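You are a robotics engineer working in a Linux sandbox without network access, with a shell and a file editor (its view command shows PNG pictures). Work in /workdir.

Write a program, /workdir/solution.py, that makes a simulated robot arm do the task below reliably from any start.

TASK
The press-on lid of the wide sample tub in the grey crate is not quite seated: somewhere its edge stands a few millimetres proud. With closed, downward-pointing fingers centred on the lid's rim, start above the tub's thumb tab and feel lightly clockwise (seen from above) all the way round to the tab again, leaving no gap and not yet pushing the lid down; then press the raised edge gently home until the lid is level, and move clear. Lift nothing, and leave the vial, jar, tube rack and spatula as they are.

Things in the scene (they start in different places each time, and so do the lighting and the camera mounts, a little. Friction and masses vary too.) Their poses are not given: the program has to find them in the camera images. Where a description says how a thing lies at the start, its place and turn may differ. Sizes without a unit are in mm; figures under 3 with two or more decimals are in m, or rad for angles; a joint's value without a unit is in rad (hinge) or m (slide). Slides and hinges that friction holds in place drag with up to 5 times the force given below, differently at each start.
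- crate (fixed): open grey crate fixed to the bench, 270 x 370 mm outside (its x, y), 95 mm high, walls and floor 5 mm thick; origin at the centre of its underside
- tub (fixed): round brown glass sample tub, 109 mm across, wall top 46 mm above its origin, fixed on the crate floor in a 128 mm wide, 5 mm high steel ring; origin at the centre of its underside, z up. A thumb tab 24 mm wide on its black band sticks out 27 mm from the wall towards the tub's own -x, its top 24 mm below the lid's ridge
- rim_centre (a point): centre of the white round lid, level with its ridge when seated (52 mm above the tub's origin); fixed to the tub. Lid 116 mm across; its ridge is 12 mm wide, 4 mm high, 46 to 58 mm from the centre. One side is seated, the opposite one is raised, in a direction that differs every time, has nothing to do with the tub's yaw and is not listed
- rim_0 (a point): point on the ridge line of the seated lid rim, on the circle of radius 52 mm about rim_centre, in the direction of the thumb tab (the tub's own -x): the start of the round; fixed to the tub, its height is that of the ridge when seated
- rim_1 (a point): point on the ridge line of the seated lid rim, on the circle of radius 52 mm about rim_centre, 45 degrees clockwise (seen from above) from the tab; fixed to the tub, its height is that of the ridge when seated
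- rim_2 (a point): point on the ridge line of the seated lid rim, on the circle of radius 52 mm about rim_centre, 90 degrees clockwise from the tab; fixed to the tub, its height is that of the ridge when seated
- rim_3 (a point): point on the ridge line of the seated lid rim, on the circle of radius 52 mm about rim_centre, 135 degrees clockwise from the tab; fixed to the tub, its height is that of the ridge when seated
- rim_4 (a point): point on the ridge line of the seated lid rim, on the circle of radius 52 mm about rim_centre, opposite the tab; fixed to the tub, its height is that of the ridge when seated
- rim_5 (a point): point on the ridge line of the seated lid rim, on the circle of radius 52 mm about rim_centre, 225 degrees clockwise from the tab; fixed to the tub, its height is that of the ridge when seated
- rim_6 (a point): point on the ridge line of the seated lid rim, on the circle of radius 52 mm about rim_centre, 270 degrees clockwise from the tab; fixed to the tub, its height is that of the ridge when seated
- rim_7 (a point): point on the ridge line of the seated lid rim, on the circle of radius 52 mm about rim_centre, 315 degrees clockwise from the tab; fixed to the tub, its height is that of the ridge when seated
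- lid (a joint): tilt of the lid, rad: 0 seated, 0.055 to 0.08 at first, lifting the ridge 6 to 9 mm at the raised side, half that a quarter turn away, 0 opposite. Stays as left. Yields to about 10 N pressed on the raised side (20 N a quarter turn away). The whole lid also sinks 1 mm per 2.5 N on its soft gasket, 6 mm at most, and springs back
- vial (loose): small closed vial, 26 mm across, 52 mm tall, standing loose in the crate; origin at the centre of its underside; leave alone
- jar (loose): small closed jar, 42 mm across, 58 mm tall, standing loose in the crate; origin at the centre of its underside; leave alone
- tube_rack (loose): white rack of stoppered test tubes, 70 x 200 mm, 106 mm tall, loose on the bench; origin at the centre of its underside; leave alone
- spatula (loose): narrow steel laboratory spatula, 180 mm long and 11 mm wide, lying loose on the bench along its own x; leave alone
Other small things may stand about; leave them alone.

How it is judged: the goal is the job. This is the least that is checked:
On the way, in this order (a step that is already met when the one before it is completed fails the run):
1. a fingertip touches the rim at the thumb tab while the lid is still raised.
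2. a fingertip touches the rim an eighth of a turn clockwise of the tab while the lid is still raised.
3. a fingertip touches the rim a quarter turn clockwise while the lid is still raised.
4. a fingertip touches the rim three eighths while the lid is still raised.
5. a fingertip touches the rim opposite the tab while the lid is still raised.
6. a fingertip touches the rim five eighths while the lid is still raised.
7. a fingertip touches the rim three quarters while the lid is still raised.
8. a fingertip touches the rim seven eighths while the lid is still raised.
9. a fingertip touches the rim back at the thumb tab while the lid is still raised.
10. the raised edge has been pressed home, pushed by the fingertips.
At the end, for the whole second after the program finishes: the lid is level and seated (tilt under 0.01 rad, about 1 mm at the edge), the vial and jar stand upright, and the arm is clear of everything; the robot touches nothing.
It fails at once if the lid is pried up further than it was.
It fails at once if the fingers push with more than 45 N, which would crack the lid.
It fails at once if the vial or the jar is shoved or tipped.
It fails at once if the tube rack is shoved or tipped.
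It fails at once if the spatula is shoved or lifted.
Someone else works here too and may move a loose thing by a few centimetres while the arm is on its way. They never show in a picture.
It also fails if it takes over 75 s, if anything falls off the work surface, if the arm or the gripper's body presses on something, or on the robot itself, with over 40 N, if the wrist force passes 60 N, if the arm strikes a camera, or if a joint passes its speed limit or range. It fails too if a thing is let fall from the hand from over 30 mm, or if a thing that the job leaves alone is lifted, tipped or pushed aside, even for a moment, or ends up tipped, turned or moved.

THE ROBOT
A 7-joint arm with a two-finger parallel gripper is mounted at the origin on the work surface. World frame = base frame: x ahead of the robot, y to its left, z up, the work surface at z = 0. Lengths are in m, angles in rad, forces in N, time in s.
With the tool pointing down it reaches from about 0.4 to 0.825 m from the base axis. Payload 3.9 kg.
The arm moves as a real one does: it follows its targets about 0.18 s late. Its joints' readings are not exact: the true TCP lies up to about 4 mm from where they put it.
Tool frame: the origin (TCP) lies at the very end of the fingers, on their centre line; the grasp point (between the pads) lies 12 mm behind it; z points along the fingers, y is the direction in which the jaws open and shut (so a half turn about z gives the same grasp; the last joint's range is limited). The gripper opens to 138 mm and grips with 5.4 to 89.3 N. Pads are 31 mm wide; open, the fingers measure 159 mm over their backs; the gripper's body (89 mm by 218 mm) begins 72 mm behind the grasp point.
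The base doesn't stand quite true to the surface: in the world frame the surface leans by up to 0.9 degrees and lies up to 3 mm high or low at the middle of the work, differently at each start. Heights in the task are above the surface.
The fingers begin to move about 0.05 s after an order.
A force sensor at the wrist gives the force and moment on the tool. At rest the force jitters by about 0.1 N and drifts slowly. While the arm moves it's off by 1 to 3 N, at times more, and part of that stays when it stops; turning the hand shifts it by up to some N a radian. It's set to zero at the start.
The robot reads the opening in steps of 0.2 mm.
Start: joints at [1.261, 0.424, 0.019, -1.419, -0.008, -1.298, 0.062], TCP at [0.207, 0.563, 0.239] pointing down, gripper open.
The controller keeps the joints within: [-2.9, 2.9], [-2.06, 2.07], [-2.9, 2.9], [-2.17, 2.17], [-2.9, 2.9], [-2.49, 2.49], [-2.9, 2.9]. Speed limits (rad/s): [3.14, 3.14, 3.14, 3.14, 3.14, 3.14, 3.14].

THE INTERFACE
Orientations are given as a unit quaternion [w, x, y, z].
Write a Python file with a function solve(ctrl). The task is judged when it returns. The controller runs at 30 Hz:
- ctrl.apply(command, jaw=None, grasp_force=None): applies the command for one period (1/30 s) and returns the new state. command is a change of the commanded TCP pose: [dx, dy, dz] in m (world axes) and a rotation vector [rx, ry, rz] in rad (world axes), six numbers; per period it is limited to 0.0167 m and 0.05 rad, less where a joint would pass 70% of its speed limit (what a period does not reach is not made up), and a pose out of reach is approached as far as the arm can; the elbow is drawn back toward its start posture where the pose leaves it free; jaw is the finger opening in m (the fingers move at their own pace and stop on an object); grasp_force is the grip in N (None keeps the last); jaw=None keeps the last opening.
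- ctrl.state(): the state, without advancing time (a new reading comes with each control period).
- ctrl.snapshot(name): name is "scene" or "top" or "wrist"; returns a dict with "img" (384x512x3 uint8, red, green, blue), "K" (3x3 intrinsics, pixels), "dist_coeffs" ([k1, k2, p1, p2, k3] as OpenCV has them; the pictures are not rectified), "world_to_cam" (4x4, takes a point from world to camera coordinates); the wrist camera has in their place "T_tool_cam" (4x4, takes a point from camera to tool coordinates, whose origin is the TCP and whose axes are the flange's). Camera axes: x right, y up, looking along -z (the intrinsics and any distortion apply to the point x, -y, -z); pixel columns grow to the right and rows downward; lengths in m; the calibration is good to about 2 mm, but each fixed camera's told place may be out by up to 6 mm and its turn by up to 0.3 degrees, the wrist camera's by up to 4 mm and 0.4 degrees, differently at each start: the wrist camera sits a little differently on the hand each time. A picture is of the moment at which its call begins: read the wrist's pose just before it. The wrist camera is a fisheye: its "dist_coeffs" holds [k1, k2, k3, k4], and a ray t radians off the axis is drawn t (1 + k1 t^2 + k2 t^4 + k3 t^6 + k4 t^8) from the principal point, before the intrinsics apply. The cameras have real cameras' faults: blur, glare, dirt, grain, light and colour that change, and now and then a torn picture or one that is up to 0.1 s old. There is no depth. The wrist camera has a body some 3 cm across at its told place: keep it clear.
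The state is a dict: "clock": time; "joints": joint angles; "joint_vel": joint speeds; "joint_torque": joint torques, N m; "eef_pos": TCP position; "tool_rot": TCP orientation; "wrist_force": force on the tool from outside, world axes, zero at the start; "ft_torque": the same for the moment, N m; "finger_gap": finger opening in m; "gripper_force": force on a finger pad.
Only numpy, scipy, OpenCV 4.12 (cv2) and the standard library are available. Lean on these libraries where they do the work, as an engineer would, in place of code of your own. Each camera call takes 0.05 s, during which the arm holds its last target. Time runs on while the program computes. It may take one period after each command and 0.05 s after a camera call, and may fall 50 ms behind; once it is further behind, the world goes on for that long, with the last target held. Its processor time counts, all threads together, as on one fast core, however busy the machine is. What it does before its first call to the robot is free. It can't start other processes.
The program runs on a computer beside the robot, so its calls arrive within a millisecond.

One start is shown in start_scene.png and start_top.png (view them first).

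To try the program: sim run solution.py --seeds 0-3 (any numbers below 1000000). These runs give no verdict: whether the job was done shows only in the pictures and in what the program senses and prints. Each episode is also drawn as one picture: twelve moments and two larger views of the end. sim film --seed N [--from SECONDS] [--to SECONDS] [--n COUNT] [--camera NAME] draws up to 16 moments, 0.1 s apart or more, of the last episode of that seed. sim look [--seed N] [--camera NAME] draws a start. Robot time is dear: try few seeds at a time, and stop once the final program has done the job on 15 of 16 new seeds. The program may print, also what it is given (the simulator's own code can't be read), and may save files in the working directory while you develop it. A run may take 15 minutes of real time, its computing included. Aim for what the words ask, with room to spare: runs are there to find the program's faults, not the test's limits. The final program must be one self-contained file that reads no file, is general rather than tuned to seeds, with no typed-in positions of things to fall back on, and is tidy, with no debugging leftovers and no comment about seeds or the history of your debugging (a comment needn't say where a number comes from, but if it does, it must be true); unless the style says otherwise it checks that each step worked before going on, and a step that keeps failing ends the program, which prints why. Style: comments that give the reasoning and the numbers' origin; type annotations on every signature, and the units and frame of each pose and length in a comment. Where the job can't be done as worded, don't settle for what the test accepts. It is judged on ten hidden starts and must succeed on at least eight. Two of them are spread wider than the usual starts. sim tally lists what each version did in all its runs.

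View /workdir/start_scene.png

View /workdir/start_top.png

```bash
cd /workdir; ls -la; sim --help; python3 -V; nproc
```

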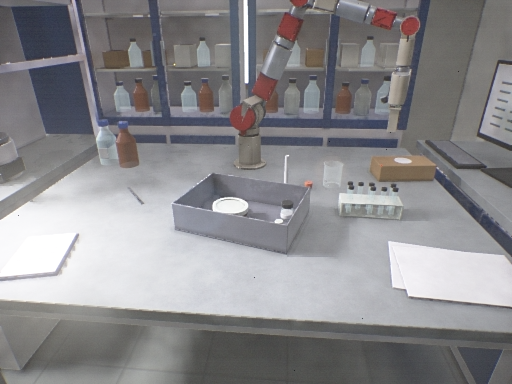

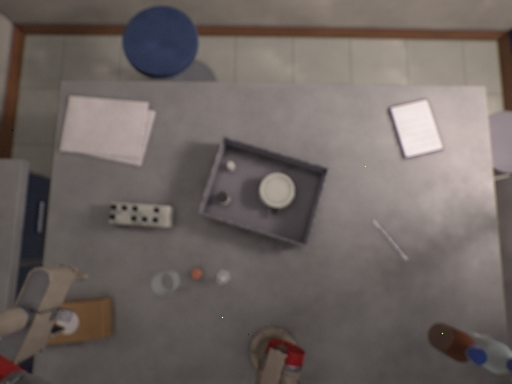

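```text
total 460
drwxr-xr-x  3 agent agent   4096 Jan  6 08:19 .
drwxr-xr-x 23 root  root    4096 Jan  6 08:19 ..
drwxr-xr-x  2 agent agent   4096 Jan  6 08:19 pics
-rw-r--r--  1 agent agent 256110 Jan  1  1970 start_scene.png
-rw-r--r--  1 agent agent 198751 Jan  1  1970 start_top.png
usage: sim [-h] {run,look,film,tally} ...

positional arguments:
  {run,look,film,tally}

options:
  -h, --help            show this help message and exit
Python 3.13.15
4
```

```bash
cd /workdir; sim run --help; sim look --help; sim film --help; sim tally --help; ls pics; sim look --seed 1 --camera wrist; sim look --seed 1 --camera top
```

```text
usage: sim run [-h] [--seeds SEEDS] [--film] program

positional arguments:
  program

options:
  -h, --help     show this help message and exit
  --seeds SEEDS
  --film
usage: sim look [-h] [--seed SEED] [--camera CAMERA]

options:
  -h, --help       show this help message and exit
  --seed SEED
  --camera CAMERA
usage: sim film [-h] [--seed SEED] [--from START] [--to STOP] [--n N]
                [--camera CAMERA]

options:
  -h, --help       show this help message and exit
  --seed SEED
  --from START
  --to STOP
  --n N
  --camera CAMERA
usage: sim tally [-h] [program]

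positional arguments:
  program

options:
  -h, --help  show this help message and exit
picture: /workdir/pics/look_1.png
picture: /workdir/pics/look_2.png
```

View /workdir/pics/look_1.png

View /workdir/pics/look_2.png

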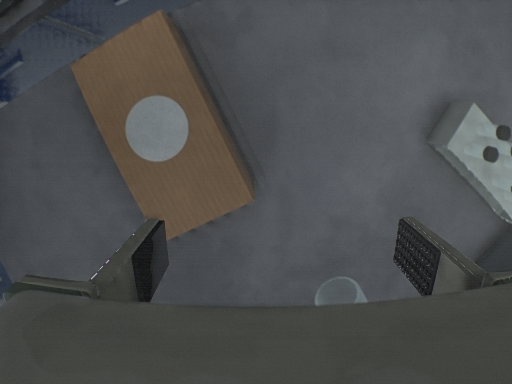

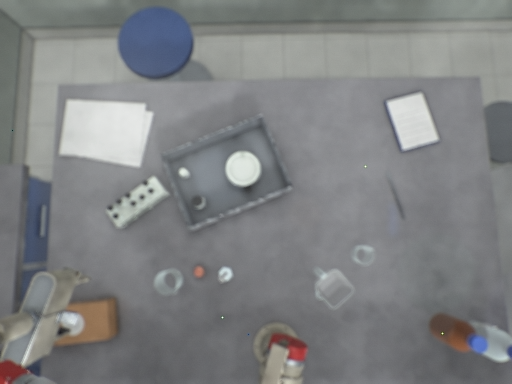

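```bash
cd /workdir; mkdir -p dev; cat > dev/probe0.py <<'E'
import numpy as np, pickle, time
def solve(ctrl):
    np.set_printoptions(precision=4,suppress=True)
    print(ctrl.state())
    d={}
    for n in ("scene","top","wrist"):
        s=ctrl.snapshot(n); d[n]=s
        print(n,{k:v for k,v in s.items() if k!='img'})
    pickle.dump(d,open('/workdir/dev/p0.pkl','wb'))
E
sim run dev/probe0.py --seeds 0
```

```text
seed 0: ran (1.45 s)
  peaks (forces smoothed over 0.04 s; joint_speed as a share of its limit): {'wrist_N': 0.52, 'joint_speed': 0.01}
  printed:
    {'clock': 0.0, 'joints': array([ 1.2632,  0.4339,  0.026 , -1.4205, -0.0031, -1.2945,  0.061 ]), 'joint_vel': array([-0.0034, -0.0122, -0.0034,  0.014 , -0.0003,  0.0134, -0.001 ]), 'joint_torque': array([ -0.786 , -28.5484,  -1.661 ,  20.1468,  -0.9883,  -0.0585,
             0.0083]), 'eef_pos': array([0.2006, 0.5665, 0.232 ]), 'tool_rot': array([-0.0009,  0.8177,  0.5756, -0.0053]), 'wrist_force': array([0., 0., 0.]), 'ft_torque': array([-0.0041, -0.0026, -0.0061]), 'gripper_force': 0.0, 'finger_gap': 0.137632}
    scene {'K': array([[344.504,   0.   , 251.3  ],
           [  0.   , 344.448, 195.58 ],
           [  0.   ,   0.   ,   1.   ]]), 'dist_coeffs': array([-0.0498,  0.0519, -0.0003,  0.0008, -0.0152]), 'world_to_cam': array([[-0.1033,  0.9945,  0.0154, -0.0045],
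           [-0.474 , -0.0629,  0.8783,  0.1895],
           [ 0.8744,  0.0834,  0.4779, -1.5996],
           [ 0.    ,  0.    ,  0.    ,  1.    ]])}
    top {'K': array([[345.6907,   0.    , 259.2227],
           [  0.    , 345.2533, 191.7293],
           [  0.    ,   0.    ,   1.    ]]), 'dist_coeffs': array([-0.0562,  0.0644,  0.0006,  0.0008, -0.0208]), 'world_to_cam': array([[-0.0073, -1.    , -0.0064,  0.0446],
           [ 0.9925, -0.0081,  0.1218, -0.523 ],
           [-0.1219, -0.0054,  0.9925, -1.144 ],
           [ 0.    ,  0.    ,  0.    ,  1.    ]])}
    wrist {'K': array([[335.44,   0.  , 255.5 ],
           [  0.  , 335.2 , 191.5 ],
           [  0.  ,   0.  ,   1.  ]]), 'dist_coeffs': array([-0.012,  0.   ,  0.   ,  0.   ]), 'T_tool_cam': array([[-0.0001,  0.9672,  0.2541,  0.0751],
           [ 1.    ,  0.0002, -0.0007, -0.0176],
           [-0.0007,  0.2541, -0.9672, -0.178 ],
           [ 0.    ,  0.    ,  0.    ,  1.    ]])}
1 run
```

```bash
cd /workdir; for s in $(seq 2 25); do p=$(sim look --seed $s --camera top | awk '{print $2}'); cp $p dev/top_$s.png; done; python3 - <<'E'
import cv2,numpy as np
ims=[cv2.imread(f'dev/top_{s}.png') for s in range(2,26)]
print(ims[0].shape)
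ims=[i[60:330,100:420] for i in ims]
cv2.imwrite('dev/m.png',np.vstack([np.hstack(ims[i*6:i*6+6]) for i in range(4)]))
E
```

View /workdir/dev/m.png

```text
(384, 512, 3)
```

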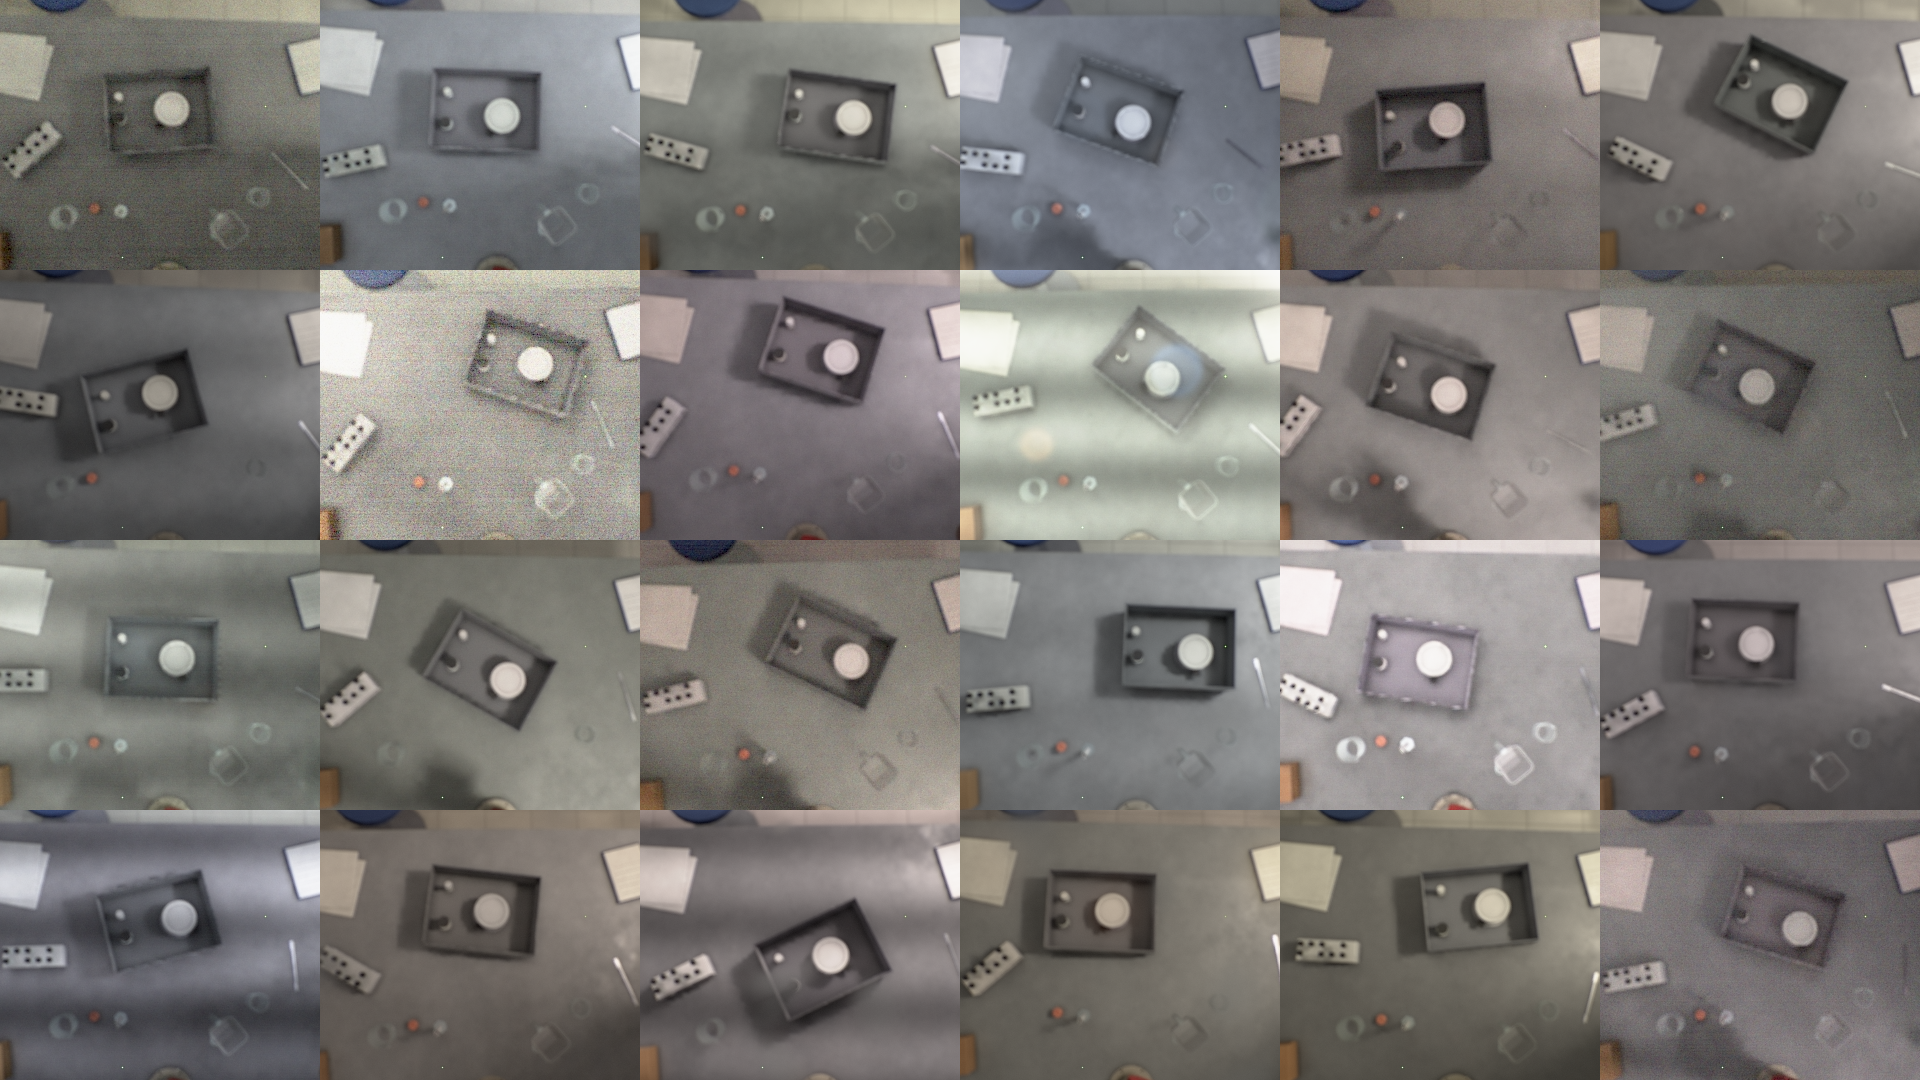

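```bash
cd /workdir; cat > dev/probe1.py <<'E'
import numpy as np, pickle, cv2, time
from scipy.spatial.transform import Rotation as Rot
DT=1/30
def proj_fixed(s,P):
    T=s['world_to_cam']; c=(P@T[:3,:3].T+T[:3,3])*[1,-1,-1]
    x=c[...,0]/c[...,2]; y=c[...,1]/c[...,2]; k1,k2,p1,p2,k3=s['dist_coeffs']; r=x*x+y*y
    f=1+r*(k1+r*(k2+r*k3)); K=s['K']
    return np.stack([K[0,0]*(x*f+2*p1*x*y+p2*(r+2*x*x))+K[0,2],K[1,1]*(y*f+p1*(r+2*y*y)+2*p2*x*y)+K[1,2]],-1).astype(np.float32)
def coarse(s):
    st=.004; xs=np.arange(.25,.95,st); ys=np.arange(-.5,.5,st)
    P=np.stack([*np.meshgrid(xs,ys,indexing='ij'),np.full((len(xs),len(ys)),.06)],-1)
    g=cv2.remap(s['img'].mean(2).astype(np.float32),proj_fixed(s,P),None,cv2.INTER_LINEAR)
    a=np.arange(-20,21)*st; X,Y=np.meshgrid(a,a,indexing='ij'); r=np.hypot(X,Y); sec=((np.arctan2(Y,X)+np.pi)/(2*np.pi)*8).astype(int)%8
    out=[]
    for k in range(8):
        i=(r>.04)&(r<.054)&(sec==k); o=(r>.063)&(r<.077)&(sec==k)
        out.append(cv2.filter2D(g,-1,(i/i.sum()-o/o.sum()).astype(np.float32)))
    sc=np.min(out,0); i=np.unravel_index(sc.argmax(),sc.shape)
    return P[i],sc[i]
def down(y): return Rot.from_euler('z',y)*Rot.from_euler('x',np.pi)
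def rot(st): return Rot.from_quat(np.roll(st['tool_rot'],-1))
def solve(ctrl):
    np.set_printoptions(precision=4,suppress=True)
    D={'views':[],'log':[]}
    st=ctrl.state(); cmd={'p':st['eef_pos'].copy(),'R':rot(st)}
    def step(p,R,tag,jaw=None):
        s=ctrl.apply(np.r_[p-cmd['p'],(R*cmd['R'].inv()).as_rotvec()],jaw=jaw); cmd['p']=p.copy(); cmd['R']=R
        D['log'].append((tag,p.copy(),s)); return s
    def move(p,R,tag='move',v=.25,w=.9,jaw=None,settle=15):
        p0,R0=cmd['p'],cmd['R']; rv=(R*R0.inv()).as_rotvec()
        n=int(max(np.linalg.norm(p-p0)/v,np.linalg.norm(rv)/w,.4)*1.5/DT)
        for i in range(1,n+1):
            u=i/n; u=u*u*(3-2*u); step(p0+u*(p-p0),Rot.from_rotvec(u*rv)*R0,tag,jaw)
        for i in range(settle): s=step(p,R,tag+'_settle')
        if settle: print(tag,s['clock'],s['eef_pos']-p,(rot(s)*R.inv()).as_rotvec(),s['wrist_force'],s['joints'])
    D['top']=ctrl.snapshot('top'); D['scene']=ctrl.snapshot('scene')
    c,sc=coarse(D['top']); print(c,sc); D['c']=c
    az=np.arctan2(c[1],c[0])
    first=True
    for dy in (1.4,0,-1.4):
        R=down(az+dy); p=np.r_[c[:2],.14]-R.apply([.03,0,0])
        if first: move(np.r_[p[:2],.24],R,settle=0); first=False
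        move(p,R)
        for k in range(2):
            s=ctrl.state(); D['views'].append((s,ctrl.snapshot('wrist')))
    R=down(az); move(np.r_[c[:2],.10],R,jaw=0.,settle=30)
    s=ctrl.state(); D['closed']=(s,ctrl.snapshot('wrist')); D['scene2']=ctrl.snapshot('scene')
    move(np.r_[c[0]-.052,c[1],.085],R)
    for t in np.linspace(0,2*np.pi,480): step(np.r_[c[:2]+.052*np.array([-np.cos(t),np.sin(t)]),.085],R,'air')
    move(np.r_[c[:2],.075],R)
    f0=np.mean([l[2]['wrist_force'] for l in D['log'][-5:]],0)
    while cmd['p'][2]>.04:
        s=step(cmd['p']-[0,0,.005*DT],R,'down')
        if s['wrist_force'][2]-f0[2]>5: break
    for i in range(30): step(cmd['p'],R,'hold')
    for i in range(40): step(cmd['p']+[0,0,.005*DT],R,'up')
    for i in range(20): step(cmd['p'],R,'hold')
    move(np.r_[c[:2],.15],R)
    pickle.dump(D,open('/workdir/dev/p1_%d_%d.pkl'%(c[0]*1000,c[1]*1000),'wb'))
E
sim run dev/probe1.py --seeds 9,11; ls dev/*.pkl; python3 -c "import matplotlib"
```

```text
seed 9: ran (45.13 s)
  peaks (forces smoothed over 0.04 s; joint_speed as a share of its limit): {'wrist_N': 6.75, 'joint_speed': 0.28}
  printed:
    [ 0.654 -0.144  0.06 ] 81.83421
    move 6.3333 [ 0.0075 -0.0034  0.0067] [ 0.0048 -0.0103 -0.0099] [-0.1863 -0.266  -0.5712] [-0.1868  0.6322 -0.0533 -1.3198  0.0415 -1.1816 -1.4186]
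    move 9.2333 [ 0.0071 -0.0031  0.0063] [-0.009  -0.0062 -0.0102] [-0.7847 -0.7659 -0.4974] [-0.0457  0.6129 -0.1963 -1.3802  0.1148 -1.1521 -0.0261]
    move 12.1667 [ 0.0069 -0.0032  0.0055] [-0.0078  0.0102 -0.0102] [-1.6362 -0.1267 -0.8566] [ 0.0006  0.6773 -0.2192 -1.2737  0.1359 -1.2142  1.4067]
    move 15.6 [ 0.0047 -0.0027  0.0051] [-0.0084 -0.0022 -0.0096] [-0.8102 -0.526  -0.5054] [-0.2386  0.6472  0.1198 -1.3947 -0.0899 -1.1014  0.1239]
    move 16.8 [ 0.0074 -0.0032  0.0064] [-0.0089 -0.0066 -0.0101] [-0.894  -0.7821 -0.3638] [-0.2246  0.581   0.0671 -1.5564 -0.0529 -0.998   0.0867]
    move 33.9 [ 0.0071 -0.0034  0.0066] [-0.0091 -0.0076 -0.0105] [-0.8033 -0.8473 -0.2237] [-0.188   0.6819  0.0351 -1.3991 -0.0345 -1.0522  0.0835]
    move 43.8333 [ 0.0066 -0.0031  0.0051] [-0.0082 -0.0049 -0.0104] [-1.0978 -0.6016 -0.36  ] [-0.1924  0.6183  0.0434 -1.315  -0.0349 -1.2028  0.0825]
seed 11: ran (43.3 s)
  peaks (forces smoothed over 0.04 s; joint_speed as a share of its limit): {'wrist_N': 6.42, 'joint_speed': 0.28}
  printed:
    [ 0.594 -0.088  0.06 ] 47.3598
    move 5.8667 [ 0.002  -0.0008  0.0007] [-0.0013 -0.0056  0.0034] [ 0.2069 -0.3058  0.2735] [-0.0641  0.5139 -0.1162 -1.5494  0.0643 -1.0762 -1.452 ]
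    move 8.8 [ 0.0019 -0.0009  0.0003] [-0.0061  0.0001  0.0032] [-0.4687  0.3325  0.1528] [ 0.0837  0.501  -0.249  -1.5961  0.1292 -1.0604 -0.0551]
    move 11.7 [ 0.0011 -0.0008 -0.0007] [-0.0004  0.0093  0.0034] [ 0.0394  0.8789 -0.2653] [ 0.1379  0.5594 -0.279  -1.5091  0.1628 -1.1053  1.3684]
    move 15.1 [-0.0005 -0.0006 -0.0008] [-0.0055  0.0043  0.0035] [-0.2724  0.7007  0.4135] [-0.1401  0.5334  0.0732 -1.6177 -0.0513 -0.9961  0.0946]
    move 16.3 [ 0.0021 -0.0009  0.0005] [-0.0058  0.      0.0031] [-0.2905  0.1996 -0.0774] [-0.1169  0.4742  0.0248 -1.7651 -0.0218 -0.902   0.0626]
    move 33.4 [ 0.0015 -0.0011  0.0006] [-0.0058  0.0004  0.0026] [-0.5776  0.4131 -0.0374] [-0.0865  0.5729 -0.0062 -1.6232 -0.003  -0.9454  0.0545]
    move 42.0 [ 0.001  -0.0009 -0.0005] [-0.0053  0.0022  0.0031] [-0.5752  0.6236 -0.0251] [-0.0888  0.4961 -0.0028 -1.543  -0.0046 -1.1042  0.0548]
seed 9 drawn, picture: /workdir/pics/film_3_9.png
seed 11 drawn, picture: /workdir/pics/film_3_11.png
2 run
dev/p0.pkl
dev/p1_594_-87.pkl
dev/p1_654_-143.pkl
Traceback (most recent call last):
  File "<string>", line 1, in <module>
    import matplotlib
ModuleNotFoundError: No module named 'matplotlib'
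```

```bash
cd /workdir; cat > dev/plot.py <<'E'
import cv2,numpy as np
def plot(series,fn,W=1500,H=220):
    out=[]
    for name,t,ys in series:
        im=np.full((H,W,3),255,np.uint8); ys=np.asarray(ys,float).reshape(len(t),-1); t=np.asarray(t)
        lo,hi=ys.min(),ys.max()+1e-9
        X=(60+(t-t[0])/(t[-1]-t[0])*(W-70)).astype(int)
        for v in np.linspace(lo,hi,5):
            y=int(H-15-(v-lo)/(hi-lo)*(H-30)); cv2.line(im,(60,y),(W,y),(220,220,220)); cv2.putText(im,'%.2f'%v,(0,y+4),0,.4,(0,0,0))
        for v in np.arange(np.ceil(t[0]),t[-1],2):
            x=int(60+(v-t[0])/(t[-1]-t[0])*(W-70)); cv2.line(im,(x,0),(x,H),(235,235,235)); cv2.putText(im,'%d'%v,(x,H-2),0,.4,(0,0,0))
        for k in range(ys.shape[1]):
            Y=(H-15-(ys[:,k]-lo)/(hi-lo)*(H-30)).astype(int)
            cv2.polylines(im,[np.c_[X,Y]],False,[(0,0,220),(0,160,0),(220,0,0),(0,0,0)][k])
        cv2.putText(im,name,(70,12),0,.5,(0,0,0)); out.append(im)
    cv2.imwrite(fn,np.vstack(out))
E
python3 - <<'E'
import pickle,glob,cv2,numpy as np,sys
sys.path.insert(0,'dev'); from plot import plot
rows=[];S=[]
for f in sorted(glob.glob('dev/p1_*.pkl')):
    D=pickle.load(open(f,'rb'))
    rows.append(np.hstack([v[1]['img'] for v in D['views'][::2]]+[D['closed'][1]['img']])[...,::-1])
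    L=D['log']; t=[l[2]['clock'] for l in L]
    S.append(('F',t,[l[2]['wrist_force'] for l in L]))
    L=[l for l in L if l[2]['clock']>17]; t=[l[2]['clock'] for l in L]
    e=np.array([l[2]['eef_pos']-l[1] for l in L])*1e3
    S.append(('err',t,np.clip(e-np.median(e,0),-5,5)))
    L=[l for l in L if l[0] in('down','hold','up')]; t=[l[2]['clock'] for l in L]
    S.append(('z',t,[(l[1][2]*1e3+np.median(e,0)[2],l[2]['eef_pos'][2]*1e3,l[2]['wrist_force'][2]+60) for l in L]))
cv2.imwrite('dev/m.png',np.vstack(rows)); plot(S,'dev/pl.png')
E
```

View /workdir/dev/m.png

View /workdir/dev/pl.png

View /workdir/pics/film_3_9.png

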